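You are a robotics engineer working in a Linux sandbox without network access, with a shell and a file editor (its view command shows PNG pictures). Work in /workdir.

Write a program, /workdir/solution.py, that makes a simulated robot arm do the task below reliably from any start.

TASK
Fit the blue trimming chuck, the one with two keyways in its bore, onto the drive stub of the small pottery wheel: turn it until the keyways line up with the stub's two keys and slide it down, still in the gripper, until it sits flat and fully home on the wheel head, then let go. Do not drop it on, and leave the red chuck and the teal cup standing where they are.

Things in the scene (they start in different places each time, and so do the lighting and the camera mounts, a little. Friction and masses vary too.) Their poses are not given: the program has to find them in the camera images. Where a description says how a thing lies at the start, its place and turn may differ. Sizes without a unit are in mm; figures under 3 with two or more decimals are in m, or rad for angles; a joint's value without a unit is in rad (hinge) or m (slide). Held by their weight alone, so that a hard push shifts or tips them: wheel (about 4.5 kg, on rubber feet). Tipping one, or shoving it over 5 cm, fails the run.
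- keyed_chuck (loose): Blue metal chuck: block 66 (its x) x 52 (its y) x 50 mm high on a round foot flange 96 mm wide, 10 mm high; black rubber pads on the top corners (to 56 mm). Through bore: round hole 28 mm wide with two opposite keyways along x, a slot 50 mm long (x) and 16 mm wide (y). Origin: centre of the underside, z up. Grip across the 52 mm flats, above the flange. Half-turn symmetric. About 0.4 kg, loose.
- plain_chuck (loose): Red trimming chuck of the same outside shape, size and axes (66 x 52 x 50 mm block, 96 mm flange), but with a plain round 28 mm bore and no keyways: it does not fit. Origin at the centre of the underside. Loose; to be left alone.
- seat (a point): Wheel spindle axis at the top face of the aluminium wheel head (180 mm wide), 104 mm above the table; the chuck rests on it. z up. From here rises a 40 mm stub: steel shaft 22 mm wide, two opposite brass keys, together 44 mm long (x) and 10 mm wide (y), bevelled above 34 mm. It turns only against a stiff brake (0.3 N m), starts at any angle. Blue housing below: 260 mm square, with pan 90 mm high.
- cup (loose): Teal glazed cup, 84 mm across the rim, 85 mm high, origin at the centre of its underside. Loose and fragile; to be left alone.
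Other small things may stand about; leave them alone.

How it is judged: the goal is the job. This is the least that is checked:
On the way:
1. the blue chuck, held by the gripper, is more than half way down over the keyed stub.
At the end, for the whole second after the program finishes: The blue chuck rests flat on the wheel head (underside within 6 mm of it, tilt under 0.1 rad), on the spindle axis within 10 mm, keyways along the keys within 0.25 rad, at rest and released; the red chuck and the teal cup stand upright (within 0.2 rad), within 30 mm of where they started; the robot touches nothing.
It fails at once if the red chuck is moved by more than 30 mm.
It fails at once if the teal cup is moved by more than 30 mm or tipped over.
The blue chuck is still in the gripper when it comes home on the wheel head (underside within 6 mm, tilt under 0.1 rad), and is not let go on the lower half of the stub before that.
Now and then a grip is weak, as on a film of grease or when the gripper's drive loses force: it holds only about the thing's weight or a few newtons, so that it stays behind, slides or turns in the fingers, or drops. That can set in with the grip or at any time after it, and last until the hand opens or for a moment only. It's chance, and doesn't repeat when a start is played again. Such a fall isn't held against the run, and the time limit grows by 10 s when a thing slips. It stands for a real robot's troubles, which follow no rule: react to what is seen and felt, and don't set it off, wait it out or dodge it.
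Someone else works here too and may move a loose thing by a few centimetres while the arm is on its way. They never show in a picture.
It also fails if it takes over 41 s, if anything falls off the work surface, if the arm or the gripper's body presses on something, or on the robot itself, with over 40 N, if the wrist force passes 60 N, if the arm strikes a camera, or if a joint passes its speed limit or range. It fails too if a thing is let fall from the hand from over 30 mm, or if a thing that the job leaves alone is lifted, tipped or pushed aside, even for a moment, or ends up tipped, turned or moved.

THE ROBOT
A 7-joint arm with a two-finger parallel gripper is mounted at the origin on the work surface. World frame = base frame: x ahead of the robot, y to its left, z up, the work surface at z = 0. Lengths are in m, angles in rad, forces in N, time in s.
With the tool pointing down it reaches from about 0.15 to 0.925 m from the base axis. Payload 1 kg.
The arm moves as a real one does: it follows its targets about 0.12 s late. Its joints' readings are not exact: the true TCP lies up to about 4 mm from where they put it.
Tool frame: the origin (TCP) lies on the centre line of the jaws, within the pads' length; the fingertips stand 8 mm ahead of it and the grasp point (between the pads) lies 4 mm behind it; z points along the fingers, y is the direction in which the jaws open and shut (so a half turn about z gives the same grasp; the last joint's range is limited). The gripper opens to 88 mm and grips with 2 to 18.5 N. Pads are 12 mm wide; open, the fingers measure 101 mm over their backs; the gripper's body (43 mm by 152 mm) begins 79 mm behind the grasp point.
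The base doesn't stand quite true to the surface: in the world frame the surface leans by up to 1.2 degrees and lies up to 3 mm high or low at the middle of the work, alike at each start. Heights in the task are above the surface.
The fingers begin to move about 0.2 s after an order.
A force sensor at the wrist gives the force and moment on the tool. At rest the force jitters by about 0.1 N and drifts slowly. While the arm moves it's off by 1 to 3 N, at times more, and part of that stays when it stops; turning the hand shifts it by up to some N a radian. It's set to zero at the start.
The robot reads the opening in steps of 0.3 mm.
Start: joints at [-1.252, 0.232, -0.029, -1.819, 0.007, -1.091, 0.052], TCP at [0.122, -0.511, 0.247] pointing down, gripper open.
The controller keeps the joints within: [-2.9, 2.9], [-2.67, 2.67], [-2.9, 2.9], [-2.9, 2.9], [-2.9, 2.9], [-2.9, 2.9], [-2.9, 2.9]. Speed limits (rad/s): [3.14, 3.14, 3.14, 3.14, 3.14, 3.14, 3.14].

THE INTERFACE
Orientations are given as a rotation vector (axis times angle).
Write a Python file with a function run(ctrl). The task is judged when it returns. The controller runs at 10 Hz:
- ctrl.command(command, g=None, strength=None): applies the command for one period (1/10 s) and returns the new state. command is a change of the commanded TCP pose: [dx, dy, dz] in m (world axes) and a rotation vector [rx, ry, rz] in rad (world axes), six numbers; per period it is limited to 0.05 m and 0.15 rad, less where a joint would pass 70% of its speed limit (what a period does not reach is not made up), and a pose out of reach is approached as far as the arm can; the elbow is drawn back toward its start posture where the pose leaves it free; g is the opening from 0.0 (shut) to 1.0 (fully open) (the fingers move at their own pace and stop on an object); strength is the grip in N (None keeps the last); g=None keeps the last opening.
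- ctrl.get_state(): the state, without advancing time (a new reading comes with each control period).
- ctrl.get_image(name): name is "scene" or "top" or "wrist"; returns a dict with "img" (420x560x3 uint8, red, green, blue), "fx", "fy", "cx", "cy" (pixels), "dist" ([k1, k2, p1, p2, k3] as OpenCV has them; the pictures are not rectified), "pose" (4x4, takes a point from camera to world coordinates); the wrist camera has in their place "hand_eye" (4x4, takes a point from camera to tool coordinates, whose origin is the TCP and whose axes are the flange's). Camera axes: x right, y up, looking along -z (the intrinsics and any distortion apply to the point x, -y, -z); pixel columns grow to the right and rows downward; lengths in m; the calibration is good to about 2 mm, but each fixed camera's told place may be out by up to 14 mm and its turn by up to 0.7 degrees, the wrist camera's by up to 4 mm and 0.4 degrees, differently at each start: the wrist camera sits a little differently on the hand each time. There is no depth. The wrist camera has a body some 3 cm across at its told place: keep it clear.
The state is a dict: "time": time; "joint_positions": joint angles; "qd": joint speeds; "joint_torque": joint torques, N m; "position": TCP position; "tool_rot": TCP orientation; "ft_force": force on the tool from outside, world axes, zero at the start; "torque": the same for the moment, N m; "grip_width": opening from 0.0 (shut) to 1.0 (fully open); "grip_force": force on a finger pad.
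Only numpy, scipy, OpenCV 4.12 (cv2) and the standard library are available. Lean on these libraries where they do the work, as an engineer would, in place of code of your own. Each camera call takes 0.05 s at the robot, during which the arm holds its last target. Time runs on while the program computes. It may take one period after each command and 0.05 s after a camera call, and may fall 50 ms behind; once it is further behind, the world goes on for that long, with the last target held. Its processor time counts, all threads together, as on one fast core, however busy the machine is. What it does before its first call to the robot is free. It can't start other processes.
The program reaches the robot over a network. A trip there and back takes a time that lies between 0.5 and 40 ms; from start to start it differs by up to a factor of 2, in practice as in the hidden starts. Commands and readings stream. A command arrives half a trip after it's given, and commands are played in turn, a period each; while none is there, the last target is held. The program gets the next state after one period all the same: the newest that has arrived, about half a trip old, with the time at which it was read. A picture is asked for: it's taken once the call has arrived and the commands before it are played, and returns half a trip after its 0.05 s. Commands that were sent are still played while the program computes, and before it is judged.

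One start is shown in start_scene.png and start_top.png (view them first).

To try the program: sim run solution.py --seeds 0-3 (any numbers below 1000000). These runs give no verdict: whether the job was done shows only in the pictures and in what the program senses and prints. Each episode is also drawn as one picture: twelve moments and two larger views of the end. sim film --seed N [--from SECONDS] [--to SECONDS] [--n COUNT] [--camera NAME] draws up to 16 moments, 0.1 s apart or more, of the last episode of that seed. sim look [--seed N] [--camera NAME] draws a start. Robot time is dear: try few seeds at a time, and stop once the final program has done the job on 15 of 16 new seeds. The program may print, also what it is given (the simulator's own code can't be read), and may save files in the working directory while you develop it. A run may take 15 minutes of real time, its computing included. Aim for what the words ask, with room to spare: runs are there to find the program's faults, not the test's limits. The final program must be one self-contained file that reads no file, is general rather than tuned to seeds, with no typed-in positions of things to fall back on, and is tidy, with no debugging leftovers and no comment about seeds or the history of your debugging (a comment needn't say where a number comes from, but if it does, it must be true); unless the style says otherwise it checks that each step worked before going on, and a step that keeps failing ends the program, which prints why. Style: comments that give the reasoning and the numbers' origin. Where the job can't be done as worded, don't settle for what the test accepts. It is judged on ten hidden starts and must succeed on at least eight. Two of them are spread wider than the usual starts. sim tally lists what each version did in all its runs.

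View /workdir/start_scene.png

View /workdir/start_top.png

```bash
cd /workdir; ls -la; sim --help; nproc; python3 -V
```

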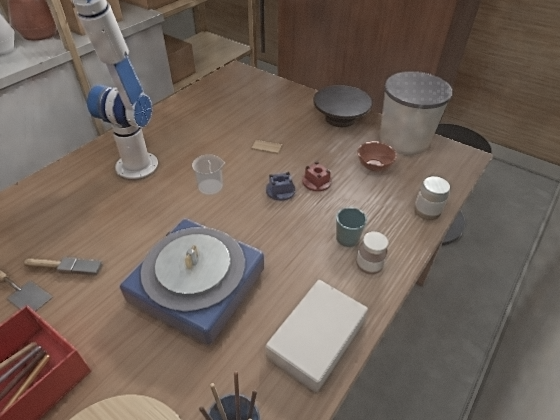

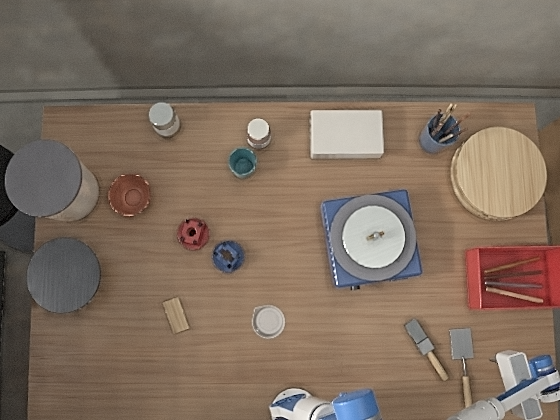

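```text
total 664
drwxr-xr-x  3 agent agent   4096 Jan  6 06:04 .
drwxr-xr-x 23 root  root    4096 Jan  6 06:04 ..
drwxr-xr-x  2 agent agent   4096 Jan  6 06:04 pics
-rw-r--r--  1 agent agent 319611 Jan  1  1970 start_scene.png
-rw-r--r--  1 agent agent 342690 Jan  1  1970 start_top.png
usage: sim [-h] {run,look,film,tally} ...

positional arguments:
  {run,look,film,tally}

options:
  -h, --help            show this help message and exit
4
Python 3.13.15
```

```bash
cd /workdir; for c in run look film tally; do sim $c --help; done; ls pics; python3 -c "import cv2,scipy,numpy;print(cv2.__version__,scipy.__version__,numpy.__version__)"; python3 -c "import matplotlib"; for s in 1 2 3 4 5 6; do sim look --seed $s --camera top; done; sim look --seed 1 --camera wrist
```

```text
usage: sim run [-h] [--seeds SEEDS] [--film] program

positional arguments:
  program

options:
  -h, --help     show this help message and exit
  --seeds SEEDS
  --film
usage: sim look [-h] [--seed SEED] [--camera CAMERA]

options:
  -h, --help       show this help message and exit
  --seed SEED
  --camera CAMERA
usage: sim film [-h] [--seed SEED] [--from START] [--to STOP] [--n N]
                [--camera CAMERA]

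options:
  -h, --help       show this help message and exit
  --seed SEED
  --from START
  --to STOP
  --n N
  --camera CAMERA
usage: sim tally [-h] [program]

positional arguments:
  program

options:
  -h, --help  show this help message and exit
4.12.0 1.16.1 2.3.5
picture: /workdir/pics/look_1.png
picture: /workdir/pics/look_2.png
picture: /workdir/pics/look_3.png
picture: /workdir/pics/look_4.png
picture: /workdir/pics/look_5.png
picture: /workdir/pics/look_6.png
picture: /workdir/pics/look_7.png
Traceback (most recent call last):
  File "<string>", line 1, in <module>
    import matplotlib
ModuleNotFoundError: No module named 'matplotlib'
```

```bash
cd /workdir; python3 -c "
import cv2,numpy as np
I=[cv2.imread(f'pics/look_{i}.png') for i in range(1,8)]
print([i.shape for i in I])
cv2.imwrite('m.png',np.vstack([np.hstack(I[0:3]),np.hstack(I[3:6])]))"
```

View /workdir/m.png

View /workdir/pics/look_7.png

```text
[(420, 560, 3), (420, 560, 3), (420, 560, 3), (420, 560, 3), (420, 560, 3), (420, 560, 3), (420, 560, 3)]
```

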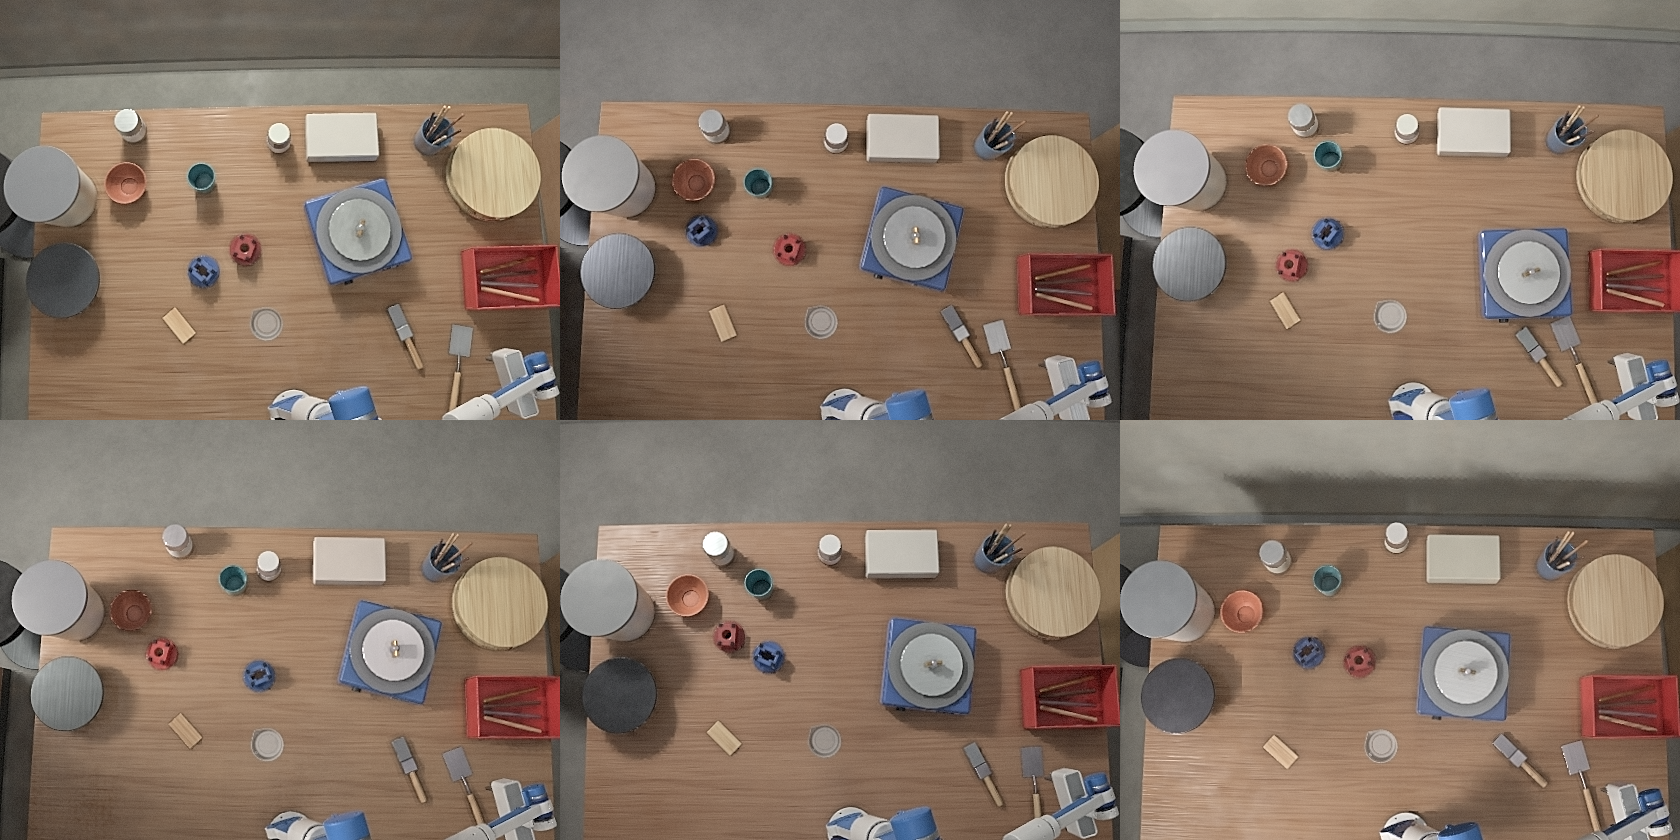

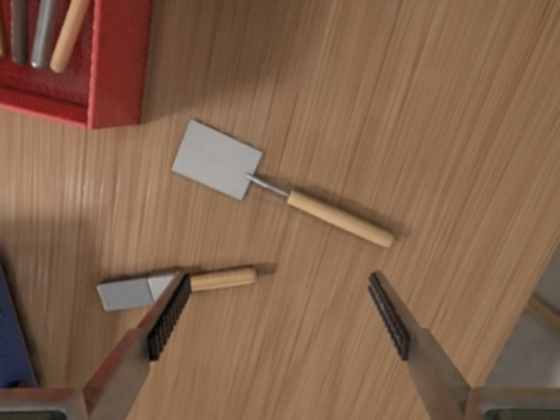

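```bash
cd /workdir; mkdir -p d; cat > probe.py <<'E'
import numpy as np, pickle, cv2
from scipy.spatial.transform import Rotation as R
np.set_printoptions(precision=4,suppress=True)
def run(ctrl):
    s=ctrl.get_state(); print(s)
    out={}
    for n in ['top','scene','wrist']:
        im=ctrl.get_image(n); out[n]=im
        print(n,{k:v for k,v in im.items() if k!='img'})
    pickle.dump(out,open('d/probe.pk','wb'))
    print(R.from_rotvec(s['tool_rot']).as_matrix())
E
sim run probe.py --seeds 1
```

```text
seed 1: ran (1.52 s)
  peaks (forces smoothed over 0.04 s; joint_speed as a share of its limit): {'wrist_N': 0.0, 'joint_speed': 0.0}
  printed:
    {'time': 0.0, 'joint_positions': array([-1.2525,  0.2322, -0.0286, -1.8203,  0.0076, -1.091 ,  0.0521]), 'qd': array([-0.0011, -0.    ,  0.0015,  0.0007,  0.0007,  0.0012,  0.0007]), 'joint_torque': array([ -0.1357, -10.7081,  -0.3856,   5.8873,  -0.2071,   0.0448,
             0.0272]), 'position': array([ 0.1221, -0.5101,  0.2458]), 'tool_rot': array([-2.4655,  1.9452,  0.0022]), 'ft_force': array([0., 0., 0.]), 'torque': array([ 0.0049, -0.0112,  0.0033]), 'grip_force': 0.0, 'grip_width': 1.0014185201997277}
    top {'fx': 535.8266546726384, 'fy': 535.8266546726384, 'cx': 273.21868934237926, 'cy': 219.19395623850104, 'dist': array([-0.0952,  0.    ,  0.    ,  0.    ,  0.    ]), 'pose': array([[-0.0196,  0.986 , -0.1653,  0.2956],
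           [-0.9996, -0.0228, -0.0175,  0.0412],
           [-0.021 ,  0.1649,  0.9861,  1.625 ],
           [ 0.    ,  0.    ,  0.    ,  1.    ]])}
    scene {'fx': 422.4621097327694, 'fy': 422.4621097327694, 'cx': 280.74978435673125, 'cy': 211.83162899508162, 'dist': array([0.0226, 0.    , 0.    , 0.    , 0.    ]), 'pose': array([[ 0.8253, -0.4049,  0.3937,  1.0198],
           [ 0.5644,  0.5658, -0.6011, -0.6457],
           [ 0.0206,  0.7182,  0.6955,  0.8985],
           [ 0.    ,  0.    ,  0.    ,  1.    ]])}
    wrist {'fx': 328.04812179964875, 'fy': 328.04812179964875, 'cx': 282.87242473663656, 'cy': 210.89091553786395, 'dist': array([0.0239, 0.    , 0.    , 0.    , 0.    ]), 'hand_eye': array([[-0.0003,  0.9521,  0.3058,  0.0815],
           [ 1.    ,  0.0003,  0.    ,  0.0008],
           [-0.0001,  0.3058, -0.9521, -0.14  ],
           [ 0.    ,  0.    ,  0.    ,  1.    ]])}
    [[ 0.2327 -0.9726 -0.0004]
     [-0.9726 -0.2327  0.0018]
     [-0.0018 -0.0001 -1.    ]]
1 run
```

```bash
cd /workdir; cat > probe.py <<'E'
import numpy as np, pickle, cv2, os,time
from scipy.spatial.transform import Rotation as R
np.set_printoptions(precision=4,suppress=True)
def down(yaw): return R.from_euler('z',yaw)*R.from_euler('x',np.pi)
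def px2w(im,uv,z):
    K=np.array([[im['fx'],0,im['cx']],[0,im['fy'],im['cy']],[0,0,1]])
    n=cv2.undistortPoints(np.array([[uv]],float),K,im['dist'])[0,0]
    d=im['pose'][:3,:3]@[n[0],-n[1],-1];o=im['pose'][:3,3]
    return o+d*(z-o[2])/d[2]
def run(ctrl):
    out=[]
    def snap(n,tag):
        im=ctrl.get_image(n); out.append((tag,n,im,ctrl.get_state())); return im
    def move(p,yaw,v=0.35,g=None):
        s=ctrl.get_state(); d=np.array(p)-s['position']; r=(down(yaw)*R.from_rotvec(s['tool_rot']).inv()).as_rotvec()
        n=int(max(np.linalg.norm(d)/v*15,np.linalg.norm(r)/1.2*15,4))
        u=np.diff(0.5-0.5*np.cos(np.linspace(0,np.pi,n+1)))
        for k in u: s=ctrl.command(np.r_[d*k,r*k],g=g)
        for i in range(5):
            s=ctrl.command(np.zeros(6)); print('  ',round(s['time'],2),(s['position']-p)*1e3,s['ft_force'])
        print(s['joint_positions'])
    im=snap('top','top'); snap('scene','scene'); snap('wrist','start')
    hsv=cv2.cvtColor(im['img'],cv2.COLOR_RGB2HSV)
    m=cv2.inRange(hsv,(100,80,40),(125,255,255)); m=cv2.morphologyEx(m,cv2.MORPH_CLOSE,np.ones((5,5)))
    n,l,st,c=cv2.connectedComponentsWithStats(m)
    W=C=None;P=[]
    for i in range(1,n):
        if st[i,4]<150: continue
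        p=px2w(im,st[i,:2]+st[i,2:4]/2,0.04);print(st[i],p)
        if 0.3<p[0]<0.7 and 0<p[1]<0.5: C=p
        if 0.2<p[0]<0.7 and -0.5<p[1]<0: P.append(np.argwhere(l==i)[:,::-1])
    W=px2w(im,cv2.minAreaRect(np.vstack(P))[0],0.06)
    print(W,C)
    move([W[0]-0.03,W[1],0.25],0); snap('wrist','wheel_hi')
    move([W[0]-0.02,W[1],0.19],0); snap('wrist','wheel_lo')
    move([W[0],W[1]+.02,0.19],-1.57); snap('wrist','wheel_lo2')
    move([W[0],W[1]-.02,0.22],1.2); snap('wrist','wheel_lo3')
    move([C[0]-.03,C[1],0.2],0); snap('wrist','chuck_hi')
    move([C[0]-.02,C[1],0.11],0); snap('wrist','chuck_lo')
    move([C[0],C[1],0.09],1.0); snap('wrist','chuck_lo2');snap('scene','s2')
    pickle.dump(out,open(f'd/p{int(time.time())}.pk','wb'))
E
sim run probe.py --seeds 1; ls d pics
```

```text
seed 1: ran (17.08 s)
  peaks (forces smoothed over 0.04 s; joint_speed as a share of its limit): {'wrist_N': 0.84, 'joint_speed': 0.55}
  printed:
    [364 181  27  20 232] [ 0.6405 -0.2478  0.04  ]
    [306 197  24  34 306] [ 0.574  -0.0653  0.04  ]
    [385 234  25  33 313] [ 0.4584 -0.2982  0.04  ]
    [321 252  39  31 430] [ 0.412  -0.1266  0.04  ]
    [190 258  27  28 511] [0.4072 0.2793 0.04  ]
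    [494 353  55  45 540] [ 0.0823 -0.6459  0.04  ]
    [ 321  388   53   32 1096] [ 0.0197 -0.1329  0.04  ]
    [ 0.5128 -0.1801  0.06  ] [0.4072 0.2793 0.04  ]
       2.32 [-0.9701  0.1006  0.8542] [0.8011 1.5396 0.1854]
       2.42 [-0.2534 -0.0883  0.7472] [0.3208 1.1082 0.0301]
       2.52 [-0.2918 -0.548   0.7367] [0.103  1.1453 0.0398]
       2.62 [-0.2235 -0.6974  0.7569] [0.2821 1.2199 0.1086]
       2.72 [-0.1284 -0.6873  0.7519] [ 0.248   1.2347 -0.0364]
    [-0.5366  0.1749  0.2746 -1.8791 -0.053  -1.0928 -0.2415]
       3.3 [-0.7602  0.2724  4.4495] [ 0.2243  1.2732 -0.7332]
       3.4 [-0.0053  0.1181  0.4874] [0.4531 1.0228 0.1785]
       3.5 [-0.0583  0.1126  0.2124] [0.2661 1.3193 0.014 ]
       3.6 [-0.5177  0.2855 -0.0217] [ 0.3436  1.2588 -0.2745]
       3.7 [-0.3995  0.2699 -0.0305] [ 0.3549  1.1201 -0.1069]
    [-0.4466  0.2627  0.1861 -1.9188 -0.0586 -0.9656 -0.2336]
       5.78 [ 0.4001 -0.187  -0.0739] [-0.0455 -0.0642 -0.1454]
       5.88 [ 0.2968 -0.3166 -0.0749] [-0.3109 -0.0905 -0.0901]
       5.98 [ 0.4622 -0.3447 -0.1579] [-0.5377 -0.2221  0.0321]
       6.08 [ 0.8008 -0.1037 -0.3031] [-0.067  -0.1784  0.1444]
       6.18 [ 1.0488 -0.1283 -0.3409] [-0.2318 -0.0697  0.0847]
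    [-0.164   0.3235 -0.0988 -1.844   0.0374 -0.9757  1.2912]
       9.77 [-1.3331  0.1402  0.3656] [-0.4146  1.6811  0.3373]
       9.87 [-1.077   0.0599  0.8478] [-0.5252  1.5494  0.0562]
       9.97 [-0.9226  0.1576  0.6629] [-0.7336  1.6246 -0.1486]
       10.07 [-0.8348  0.2356  0.3996] [-0.5393  1.7492 -0.1207]
       10.17 [-0.7862  0.265   0.2475] [-0.6352  1.6825  0.2299]
    [-0.4557  0.2746  0.1709 -1.8241 -0.0537 -1.0469 -1.4645]
       12.45 [-0.3102 -1.5339  0.0532] [0.3593 1.2372 0.3799]
       12.55 [-0.2095 -0.5788  0.0121] [0.4128 1.186  0.3584]
       12.65 [-0.0251 -0.5567 -0.0091] [0.343  1.2391 0.3814]
       12.75 [ 0.0878 -0.5079 -0.0169] [0.1512 1.0541 0.2165]
       12.85 [ 0.1082 -0.3988 -0.0379] [0.3976 1.299  0.3008]
    [ 0.5236  0.1553  0.2007 -2.0315 -0.0379 -0.9581  0.7449]
       13.43 [-1.1162  0.0214  6.8605] [-0.09    0.9493 -0.8603]
       13.53 [-0.2528  0.0973  0.7392] [ 0.2225  1.2201 -0.1712]
       13.63 [0.1566 0.366  0.5081] [ 0.2974  0.9551 -0.1147]
       13.73 [-0.1159  0.2097  0.5347] [0.3364 1.1765 0.0471]
       13.83 [-0.5172 -0.1004  0.2593] [ 0.5732  0.9809 -0.1835]
    [ 0.5881  0.3033  0.121  -2.0913 -0.0531 -0.7498  0.7415]
       15.22 [-0.0917  0.3289 -0.0244] [-0.6261  1.7039 -0.378 ]
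       15.32 [ 0.2232  0.404  -0.1423] [-0.286   1.871  -0.3216]
       15.42 [ 0.4287  0.2068 -0.1192] [-0.2072  1.5045  0.0528]
       15.52 [ 0.4502  0.1968 -0.1096] [-0.227   1.6556 -0.0533]
       15.62 [ 0.423   0.2573 -0.1162] [-0.2888  1.5758 -0.0466]
    [ 0.5085  0.3549  0.1871 -2.0774 -0.0981 -0.7174 -0.2416]
seed 1 drawn, picture: /workdir/pics/film_2_1.png
1 run
d:
p1799215620.pk
probe.pk

pics:
film_2_1.png
look_1.png
look_2.png
look_3.png
look_4.png
look_5.png
look_6.png
look_7.png
```

```bash
cd /workdir; cat > mont.py <<'E'
import pickle,sys,cv2,numpy as np
def mont(I,fn,c=3):
    I=list(I)
    while len(I)%c: I.append(np.zeros_like(I[0]))
    cv2.imwrite(fn,np.vstack([np.hstack(I[i:i+c]) for i in range(0,len(I),c)])[...,::-1])
if __name__=='__main__':
    o=pickle.load(open(sys.argv[1],'rb'))
    mont([x[2]['img'] for x in o][int(sys.argv[2]):],'m.png')
E
python3 mont.py d/p17*.pk 2
```

View /workdir/m.png

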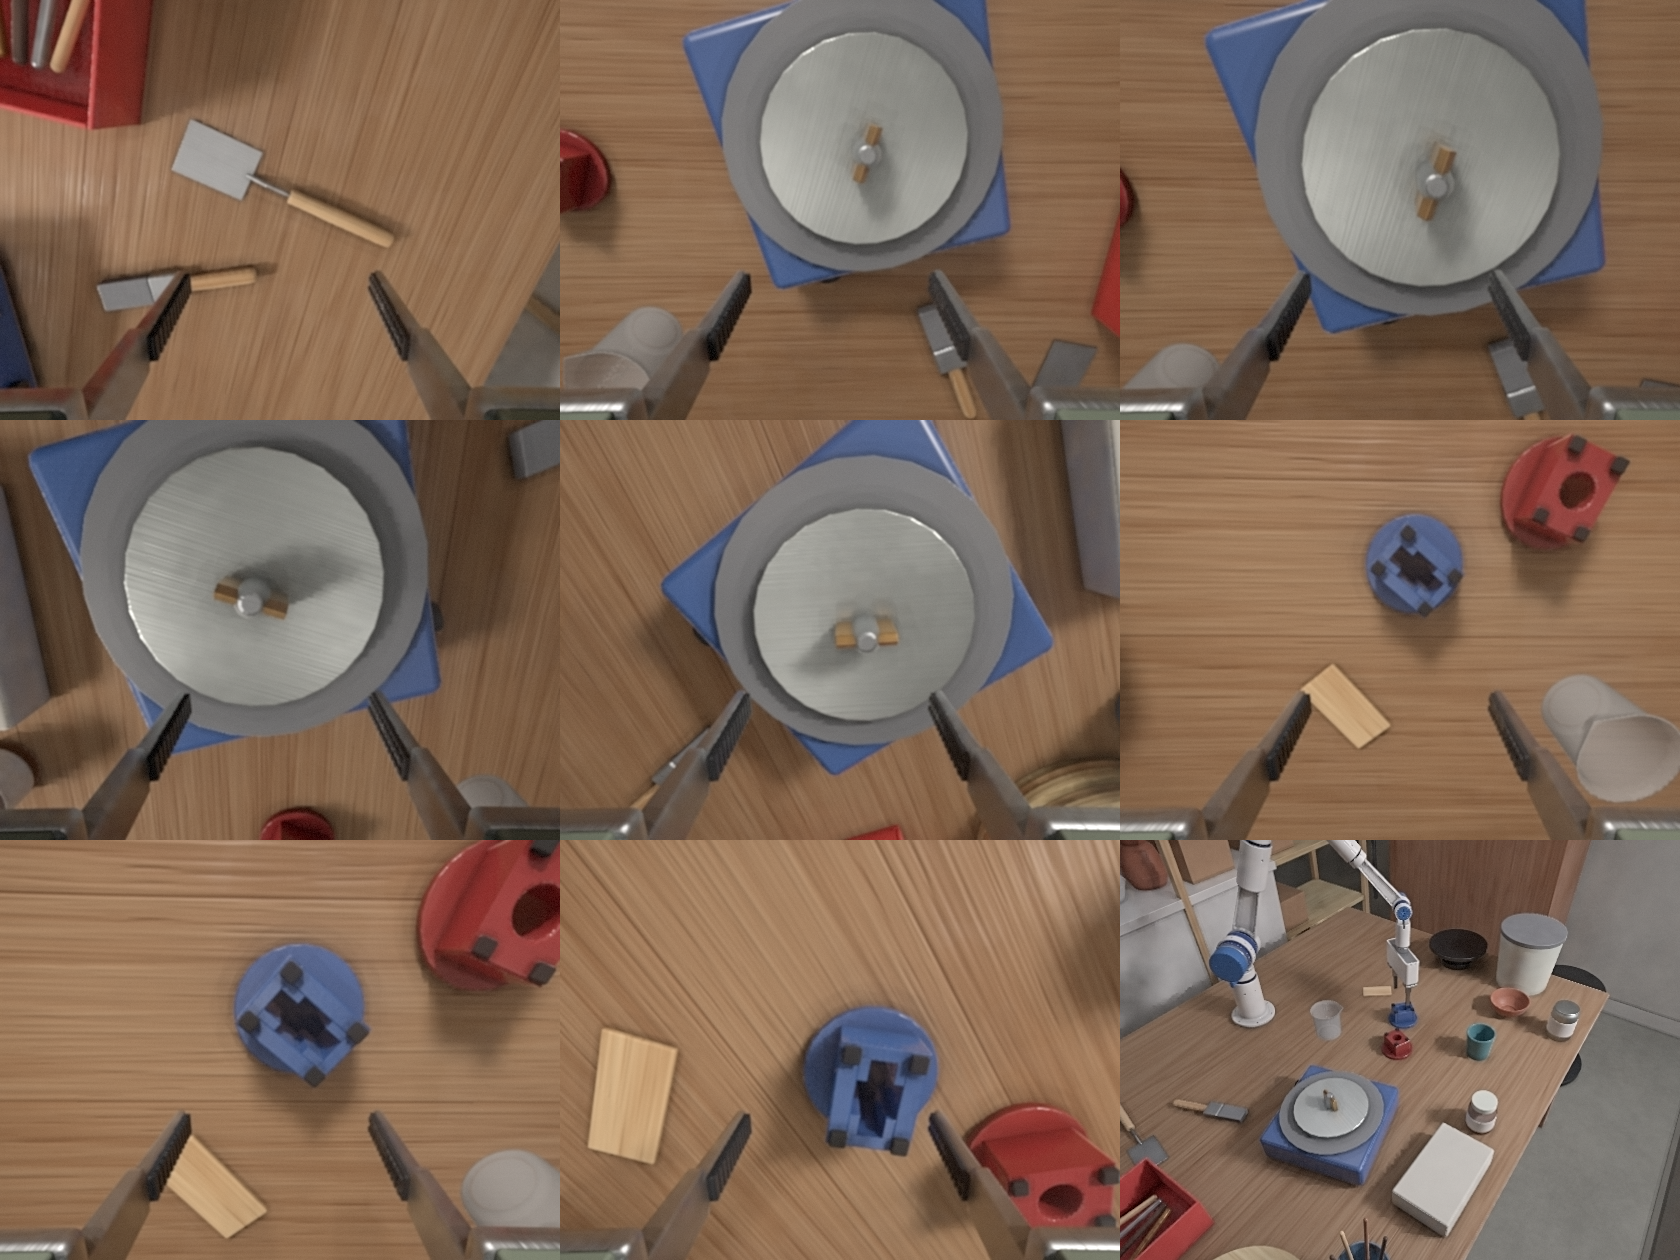

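```bash
cd /workdir; python3 -c "
from mont import *
import glob
o=pickle.load(open(glob.glob('d/p17*')[0],'rb'))
def z(i,x,y,r): return cv2.resize(o[i][2]['img'][y-r:y+r,x-r:x+r],(560,560),interpolation=cv2.INTER_CUBIC)
mont([z(4,315,180,55),z(5,250,178,55),z(6,306,210,55),z(7,295,145,70),z(8,300,172,85),z(9,312,240,90)],'m.png')"
```

View /workdir/m.png

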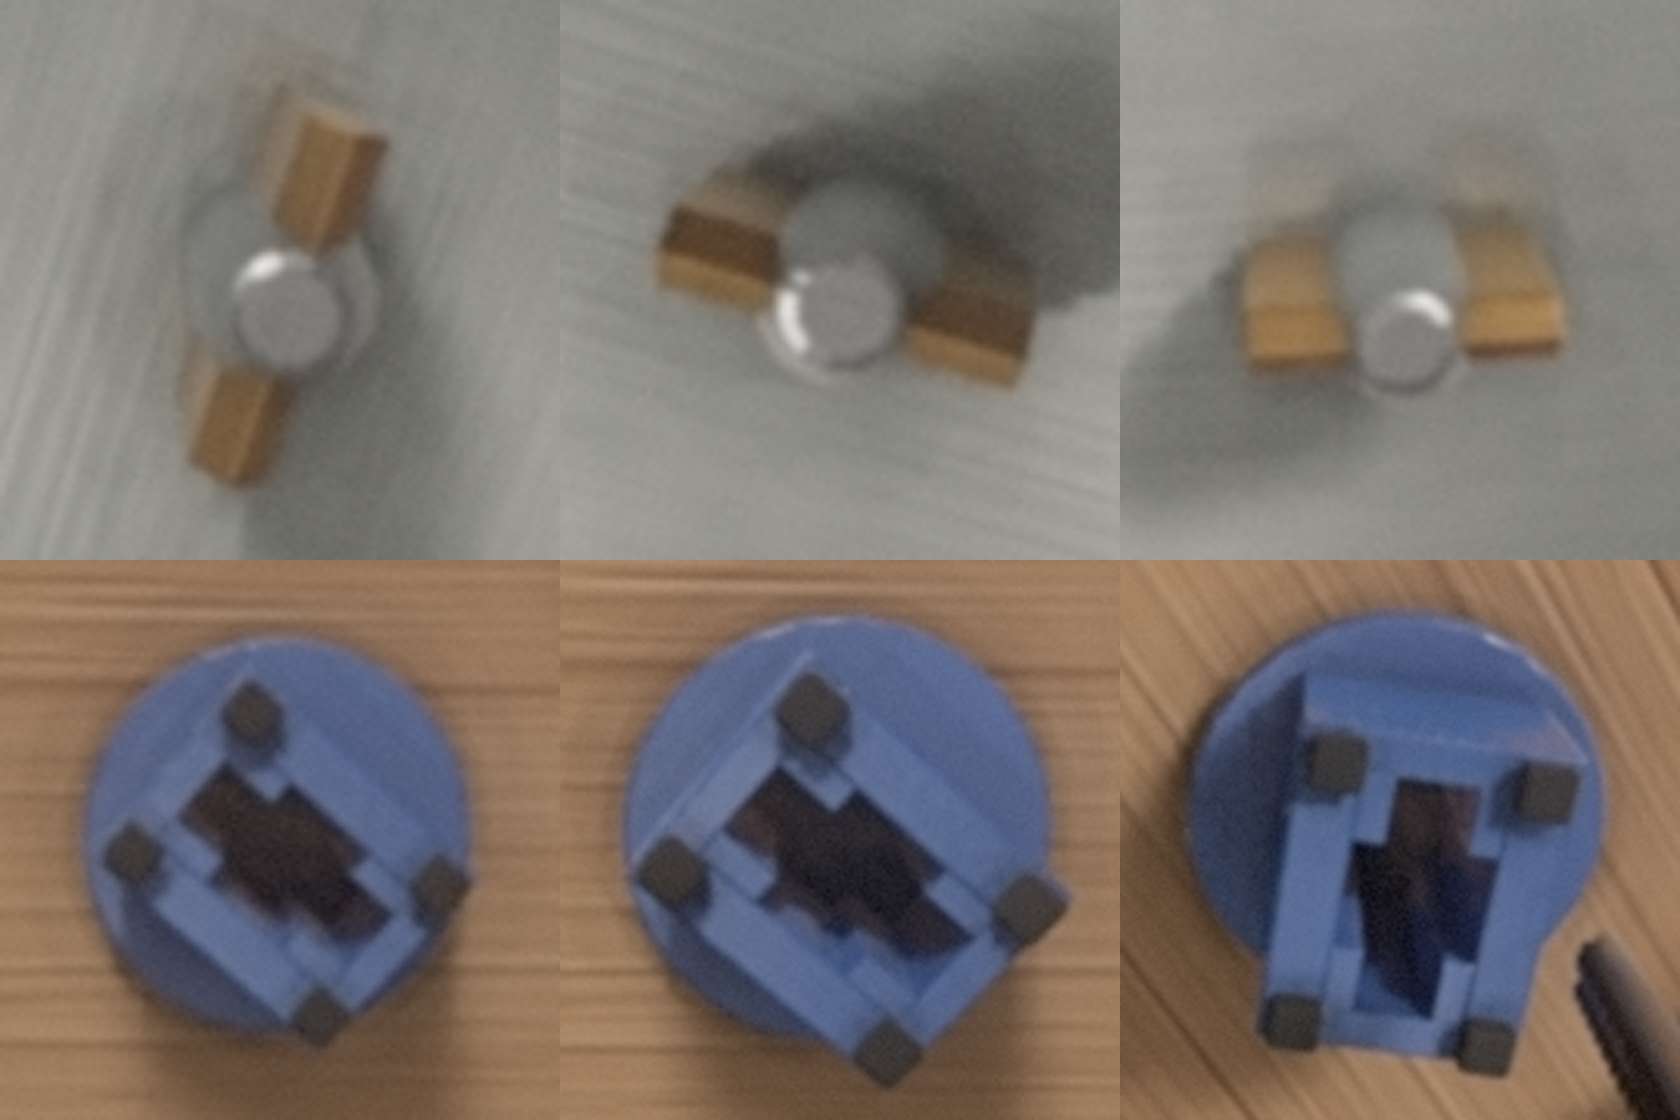

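```bash
cd /workdir; cat > vis.py <<'E'
import itertools

import cv2
import numpy as np
from scipy import ndimage
from scipy.optimize import least_squares
from scipy.spatial.transform import Rotation

cv2.setNumThreads(1)

# ---- Sizes from the task description (m) ----
FLANGE_R, FLANGE_H = 0.048, 0.010
BLOCK_X, BLOCK_Y, BLOCK_H = 0.033, 0.026, 0.050    # half length, half width, height
PAD_TOP = 0.056
HEAD_R, HEAD_Z = 0.090, 0.104
STUB_H, KEY_R = 0.040, 0.022
FULL_OPEN = 0.088
TIP_AHEAD = 0.008                                  # fingertips ahead of the TCP

# ---- Sizes measured in wrist pictures (m) ----
PAD_X, PAD_Y, PAD_HALF = 0.027, 0.020, 0.005       # the chuck's black pads
PAN_R = 0.120

UP = np.array([0.0, 0.0, 1.0])


# ------------------------------------------------------------------ geometry

def pose(position, rotation=None):
    T = np.eye(4)
    T[:3, 3] = position
    if rotation is not None:
        T[:3, :3] = rotation.as_matrix()
    return T


def upright(position, yaw=0.0):
    return pose(position, Rotation.from_rotvec(yaw * UP))


def turn_of(T):
    return Rotation.from_matrix(T[:3, :3])


def yaw_of(T):
    return np.arctan2(T[1, 0], T[0, 0])


def tilt_of(T):
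    return np.arccos(min(1.0, abs(T[2, 2])))


def apply(T, points):
    return points @ T[:3, :3].T + T[:3, 3]


def wrap(angle, period=2 * np.pi):
    return (angle + period / 2) % period - period / 2


def box(x, y, z):
    return np.array(list(itertools.product(x, y, z)))


def ring(radius, z, n=48):
    a = np.linspace(0, 2 * np.pi, n, endpoint=False)
    return np.c_[radius * np.cos(a), radius * np.sin(a), np.full(n, z)]


# The chuck as convex parts, in the order in which they cover each other from above.
NOTHING, BLUE, BLACK, HIDDEN = range(4)
PAD_CENTRES = box((-PAD_X, PAD_X), (-PAD_Y, PAD_Y), (PAD_TOP,))
CHUCK_PARTS = [
    (BLUE, np.vstack([ring(FLANGE_R, 0.0), ring(FLANGE_R, FLANGE_H)])),
    (BLUE, box((-BLOCK_X, BLOCK_X), (-BLOCK_Y, BLOCK_Y), (FLANGE_H, BLOCK_H))),
] + [(BLACK, c + box((-PAD_HALF, PAD_HALF), (-PAD_HALF, PAD_HALF), (BLOCK_H - PAD_TOP, 0.0)))
     for c in PAD_CENTRES]


# -------------------------------------------------------------------- vision

class View:
    """One picture, with the camera's place in the world when it was taken."""

    def __init__(self, shot, tool=None, opening=0.0):
        self.rgb = shot["img"]
        self.K = np.array([[shot["fx"], 0, shot["cx"]], [0, shot["fy"], shot["cy"]], [0, 0, 1]])
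        self.dist = np.asarray(shot["dist"], float)
        self.tool, self.opening = tool, opening
        told = shot["pose"] if tool is None else tool @ shot["hand_eye"]
        self.camera = told @ np.diag([1.0, -1.0, -1.0, 1.0])    # OpenCV's axes
        self.from_world = np.linalg.inv(self.camera)
        smooth = cv2.GaussianBlur(self.rgb.astype(np.float32), (0, 0), 0.7)
        red, green, blue = cv2.split(smooth)
        self.grey = (red + green + blue) / 3
        self.blueness = blue - red
        # Divided by the brightness, so that light and shade matter little.
        self.tint = self.blueness / (blue + red + 20)
        self.blue = ((self.tint > 0.13) & (blue > 1.15 * green)).astype(np.float32)

    def project(self, points):
        local = apply(self.from_world, points.reshape(-1, 3))
        pixels = cv2.projectPoints(local, np.zeros(3), np.zeros(3), self.K, self.dist)[0]
        return pixels.reshape(points.shape[:-1] + (2,))

    @staticmethod
    def sample(image, pixels, order=1, outside=0.0):
        return ndimage.map_coordinates(image, [pixels[..., 1], pixels[..., 0]],
                                       order=order, cval=outside)

    def plan(self, image, grid, z):
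        """The image laid out on the level plane at height z (rows: x, columns: y)."""
        # cv2's map maker takes the homography from camera rays to grid cells.
        cell_to_world = np.array([[0, grid.step, grid.corner[0]], [grid.step, 0, grid.corner[1]],
                                  [0, 0, z], [0, 0, 1]])
        to_cell = np.linalg.inv(self.from_world[:3] @ cell_to_world)
        maps = cv2.initUndistortRectifyMap(self.K, self.dist, to_cell, np.eye(3),
                                           (grid.n, grid.n), cv2.CV_32FC1)
        return cv2.remap(image, *maps, cv2.INTER_LINEAR)

    def paint(self, parts):
        """Label picture of convex parts (world points), with the fingers on top as HIDDEN."""
        labels = np.zeros(self.grey.shape, np.uint8)
        near, far = self.opening / 2 - 0.002, self.opening / 2 + 0.010
        for side in (-1, 1):
            # Pads are 12 mm wide; the fingers thicken towards the hand. Both are drawn large.
            finger = np.vstack([box((-0.009, 0.009), (side * near, side * far), (0.011,)),
                                box((-0.016, 0.016), (side * near, side * (far + 0.016)), (-0.07,))])
            parts = parts + [(HIDDEN, apply(self.tool, finger))]
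        for label, points in parts:
            hull = cv2.convexHull(np.clip(self.project(points), -2e3, 2e3).astype(np.float32))
            cv2.fillConvexPoly(labels, np.round(hull * 16).astype(np.int32), label, shift=4)
        return labels


class Grid:
    """A square patch of the world's xy plane."""

    def __init__(self, centre, half, step):
        self.step, self.n = step, int(2 * half / step) + 1
        self.corner = np.asarray(centre[:2]) - half
        self.xy = self.corner + step * np.moveaxis(np.indices((self.n, self.n)), 0, -1)

    def distance(self, point):
        return np.linalg.norm(self.xy - point[:2], axis=-1)

    def ring_mean(self, image, inner, outer):
        k = int(outer / self.step)
        r = self.step * np.hypot(*np.mgrid[-k:k + 1, -k:k + 1])
        kernel = ((r >= inner) & (r <= outer)).astype(np.float32)
        return cv2.filter2D(image, -1, kernel / kernel.sum(), borderType=cv2.BORDER_CONSTANT)

    def best(self, score):
        cell = np.unravel_index(np.argmax(score), score.shape)
        return self.xy[cell], score[cell]


def outline(view, T, vertices, spacing=3.0):
    """Points along a convex part's outline (part's frame), their pixels and outward normals."""
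    pixels = view.project(apply(T, vertices))
    a = cv2.convexHull(pixels.astype(np.float32), returnPoints=False).ravel()
    b = np.roll(a, -1)
    along = pixels[b] - pixels[a]
    length = np.linalg.norm(along, axis=1)
    count = np.round(np.minimum(length, 200) / spacing).astype(int)
    side = np.repeat(np.arange(len(a)), count)
    share = np.concatenate([(np.arange(n) + 0.5) / max(n, 1) for n in count])[:, None]
    points = vertices[a[side]] * (1 - share) + vertices[b[side]] * share
    normals = along[side][:, ::-1] * [1, -1] / length[side, None]
    return points, pixels[a[side]] + along[side] * share, normals


def chuck_edges(view, T):
    """Where the chuck's blue should end, as (points, normals leading out of the blue)."""
    labels = view.paint([(label, apply(T, part)) for label, part in CHUCK_PARTS])
    all_points, all_normals = [], []
    for label, part in CHUCK_PARTS:
        points, pixels, normals = outline(view, T, part)
        inside, outside = (view.sample(labels, pixels + d * normals, 0, HIDDEN) for d in (-2, 2))
        keep = (inside == label) & (outside == (NOTHING if label == BLUE else BLUE))
        all_points.append(points[keep])
        all_normals.append(normals[keep] * (1 if label == BLUE else -1))
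    return np.vstack(all_points), np.vstack(all_normals)


def fit_edges(view, image, edges, T, sigma, reaches):
    """Move pose T until the model's edges lie where `image` falls off most steeply.

    `sigma` says how far the first guess is trusted (3 shifts, 3 turns about its own axes);
    `reaches` are the search ranges in pixels, coarse to fine. Returns the pose and the
    share of the edge points that found an edge within 1.5 pixels of it.
    """
    def moved(x):
        return T @ pose(x[:3] * sigma[:3], Rotation.from_rotvec(x[3:] * sigma[3:]))

    sigma, x, share = np.asarray(sigma), np.zeros(6), 0.0
    for reach in reaches:
        points, normals = edges(view, moved(x))
        if len(points) < 20:
            return T, 0.0
        pixels = view.project(apply(moved(x), points))
        steps = np.arange(-reach - 0.75, reach + 1, 0.5)
        profile = view.sample(image, pixels[:, None] + steps[:, None] * normals[:, None],
                              outside=np.nan)
        fall = np.nan_to_num(profile[:, :-3] - profile[:, 3:])
        found = fall.max(axis=1) > 4    # grey levels; the pictures' noise stays below this
        weight = np.maximum(fall - 0.7 * fall.max(axis=1, keepdims=True), 0)
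        weight *= np.abs(np.arange(fall.shape[1]) - fall.argmax(axis=1)[:, None]) <= 3
        offset = weight @ (steps[:-3] + 0.75) / (weight.sum(axis=1) + 1e-9)
        target = pixels + offset[:, None] * normals

        def misfit(x):
            return np.sum((view.project(apply(moved(x), points)) - target) * normals, axis=1)

        # Cauchy weights shed false edges; the prior counts like ten edge points.
        scale = max(0.7, reach / 4)
        x = least_squares(lambda x: np.r_[misfit(x)[found], np.repeat(0.7 * x, 10)], x,
                          loss="cauchy", f_scale=scale, max_nfev=6).x
        share = np.mean(found & (np.abs(misfit(x)) < 1.5))
    return moved(x), share
E
cat > vis2.py <<'E'


def spot_wheel(view):
    """The wheel's axis in the top picture: a grey disc with the blue housing's corners round it."""
    grid = Grid((0.45, 0.0), 0.7, 0.004)
    grey = view.plan((np.abs(view.tint) < 0.09).astype(np.float32), grid, HEAD_Z)
    blue = view.plan(view.blue, grid, HEAD_Z - 0.03)
    score = grid.ring_mean(grey, 0.03, PAN_R - 0.01) ** 2 * grid.ring_mean(blue, PAN_R, 0.16)
    xy, value = grid.best(score)
    return np.r_[xy, HEAD_Z], value


def chuck_score(view, grid, z):
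    """High where a blue patch the size of the flange has no blue round it."""
    blue = view.plan(view.blue, grid, z + BLOCK_H / 2)
    return grid.ring_mean(blue, 0.02, FLANGE_R - 0.004) - 2 * grid.ring_mean(blue, 0.065, 0.085)


def fit_chuck(view, guess, sigma, reaches=(8, 4, 2)):
    return fit_edges(view, view.blueness, chuck_edges, guess, sigma, reaches)


def find_chuck(view, near, radius):
    """Pose of a standing chuck within `radius` of the point `near`, and the fit's share."""
    grid = Grid(near, radius + 0.09, 0.002)
    xy, _ = grid.best(chuck_score(view, grid, near[2]) - (grid.distance(near) > radius))
    # The flange looks the same at any turn, so it is placed first ...
    def flange_edges(view, T):
        points, normals = chuck_edges(view, T)
        keep = points[:, 2] <= FLANGE_H + 1e-6
        return points[keep], normals[keep]
    T, _ = fit_edges(view, view.blueness, flange_edges, upright(np.r_[xy, near[2]]),
                     (0.05, 0.05, 0.005, 1e-3, 1e-3, 1e-3), (16, 6))
    # ... then the turn is the one that puts the pads and the slot on what is not blue.
    slot = box((-0.019, 0.019), (0.0,), (BLOCK_H,))
    rails = box((-0.012, 0.0, 0.012), (-PAD_Y, PAD_Y), (BLOCK_H,))
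    dark = np.vstack([PAD_CENTRES + d for d in ring(0.003, 0.0, 4)] + [slot] * 2)
    turns = [T @ upright(np.zeros(3), yaw) for yaw in np.radians(np.arange(0, 180, 3))]
    dull = view.sample(view.blueness, view.project(np.array([apply(G, dark) for G in turns])))
    vivid = view.sample(view.blueness, view.project(np.array([apply(G, rails) for G in turns])))
    T = turns[np.argmax(vivid.mean(axis=1) - np.abs(dull).mean(axis=1))]
    return fit_chuck(view, T, (0.05, 0.05, 0.03, 0.02, 0.02, 0.5))


def fit_head(view, guess, chuck=None, reaches=(8, 4, 2)):
    """The seat, from the rim of the bright wheel head against the darker pan."""
    covering = [] if chuck is None else [(HIDDEN, apply(chuck, p)) for _, p in CHUCK_PARTS]
    hidden = cv2.dilate(view.paint(covering), np.ones((9, 9), np.uint8))

    def rim(view, T):
        points, pixels, normals = outline(view, T, ring(HEAD_R, 0.0, 120))
        keep = view.sample(hidden, pixels, 0, HIDDEN) == NOTHING
        return points[keep], normals[keep]
    # The surface leans by 1.2 degrees at most, so the head is held nearly level.
    T, share = fit_edges(view, view.grey, rim, upright(guess),
                         (0.05, 0.05, 0.03, 0.004, 0.004, 1e-3), reaches)
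    return T[:3, 3], share


def find_head(view, near):
    """The seat, from a guess that may be some centimetres out."""
    grid = Grid(near, 0.17, 0.002)
    grey = view.plan(view.grey, grid, near[2])
    step = grid.ring_mean(grey, HEAD_R - 0.008, HEAD_R) - grid.ring_mean(grey, HEAD_R, HEAD_R + 0.008)
    xy, _ = grid.best(np.where(grid.distance(near) < 0.06, step, -np.inf))
    return fit_head(view, np.r_[xy, near[2]])


def find_keys(view, seat):
    """Direction of the brass keys, or None unless there is one on each side of the shaft."""
    grid = Grid(seat, 0.032, 0.0005)
    warmth = -view.plan(view.tint, grid, seat[2] + 0.030)
    warmth -= np.median(warmth)    # the head is grey, whatever colour the light has
    brass = (warmth > 0.5 * np.percentile(warmth, 98)) & (grid.distance(seat) < 0.032)
    labels, count = ndimage.label(brass)
    if count < 2:
        return None
    largest = np.argsort(np.bincount(labels.ravel())[1:])[-2:] + 1
    # Parallax shifts both keys alike, so the line between them keeps its direction.
    a, b = (grid.xy[labels == i].mean(axis=0) for i in largest)
    if not 0.022 < np.linalg.norm(a - b) < 2 * KEY_R or np.linalg.norm((a + b) / 2 - seat[:2]) > 0.01:
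        return None
    return np.arctan2(*(a - b)[::-1])
E
cat > t1.py <<'E'
exec(open('vis.py').read()+open('vis2.py').read())
import pickle,glob,time
from mont import mont
np.set_printoptions(precision=4,suppress=True)
o=pickle.load(open(glob.glob('d/p17*')[0],'rb'))
def V(x):
    s=x[3]
    return View(x[2],pose(s['position'],Rotation.from_rotvec(s['tool_rot'])) if x[1]=='wrist' else None,s['grip_width']*.088)
def draw(v,P,r=90):
    px=v.project(P);c=np.clip(px.mean(0).astype(int),r,[560-r,420-r]);k=560/(2*r)
    im=cv2.resize(v.rgb[c[1]-r:c[1]+r,c[0]-r:c[0]+r],(560,560),interpolation=cv2.INTER_CUBIC)
    for p in px: cv2.circle(im,tuple(np.round((p-c+r+.5)*k-.5).astype(int)),1,(255,255,0),-1)
    return im
W,val=spot_wheel(V(o[0]));print(W,val)
g=Grid((.45,0),.7,.004);C,val=g.best(chuck_score(V(o[0]),g,0));print(C,val,g.best(chuck_score(V(o[1]),g,0)))
I=[]
for x in o[3:7]:
    t=time.time();v=V(x);s,sh=find_head(v,W);print(s,sh,find_keys(v,s),time.time()-t);I.append(draw(v,s+ring(HEAD_R,0),150))
for x in o[7:10]:
    t=time.time();v=V(x);T,sh=find_chuck(v,np.r_[C,0],.08);print(T[:3,3],T[:3,2],yaw_of(T),sh,time.time()-t);I.append(draw(v,apply(T,chuck_edges(v,T)[0])))
mont(I[1:],'m.png')
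E
python3 t1.py
```

View /workdir/m.png

```text
[ 0.514 -0.18   0.104] 0.30700195
[0.414 0.284] 0.8844993 (array([0.434, 0.252]), np.float32(0.9159856))
[ 0.529  -0.1992  0.1007] 1.0 2.837511674485041 0.09775853157043457
[ 0.5291 -0.1994  0.1009] 1.0 2.838036138073581 0.16324090957641602
[ 0.5333 -0.1972  0.1016] 0.9919028340080972 2.8336323520738174 0.12739014625549316
[ 0.5299 -0.2031  0.101 ] 1.0 -0.3060064054482982 0.09178662300109863
[0.421  0.2675 0.0009] [-0.0157 -0.0149  0.9998] 0.8513831270343547 0.971830985915493 0.1644294261932373
[0.4215 0.2669 0.0019] [-0.0166 -0.009   0.9998] 0.8440003859791284 0.9658536585365853 0.19568657875061035
[0.4214 0.2629 0.0015] [ 0.0009 -0.0096  1.    ] 0.8472310532960982 0.9439252336448598 0.10951900482177734
```

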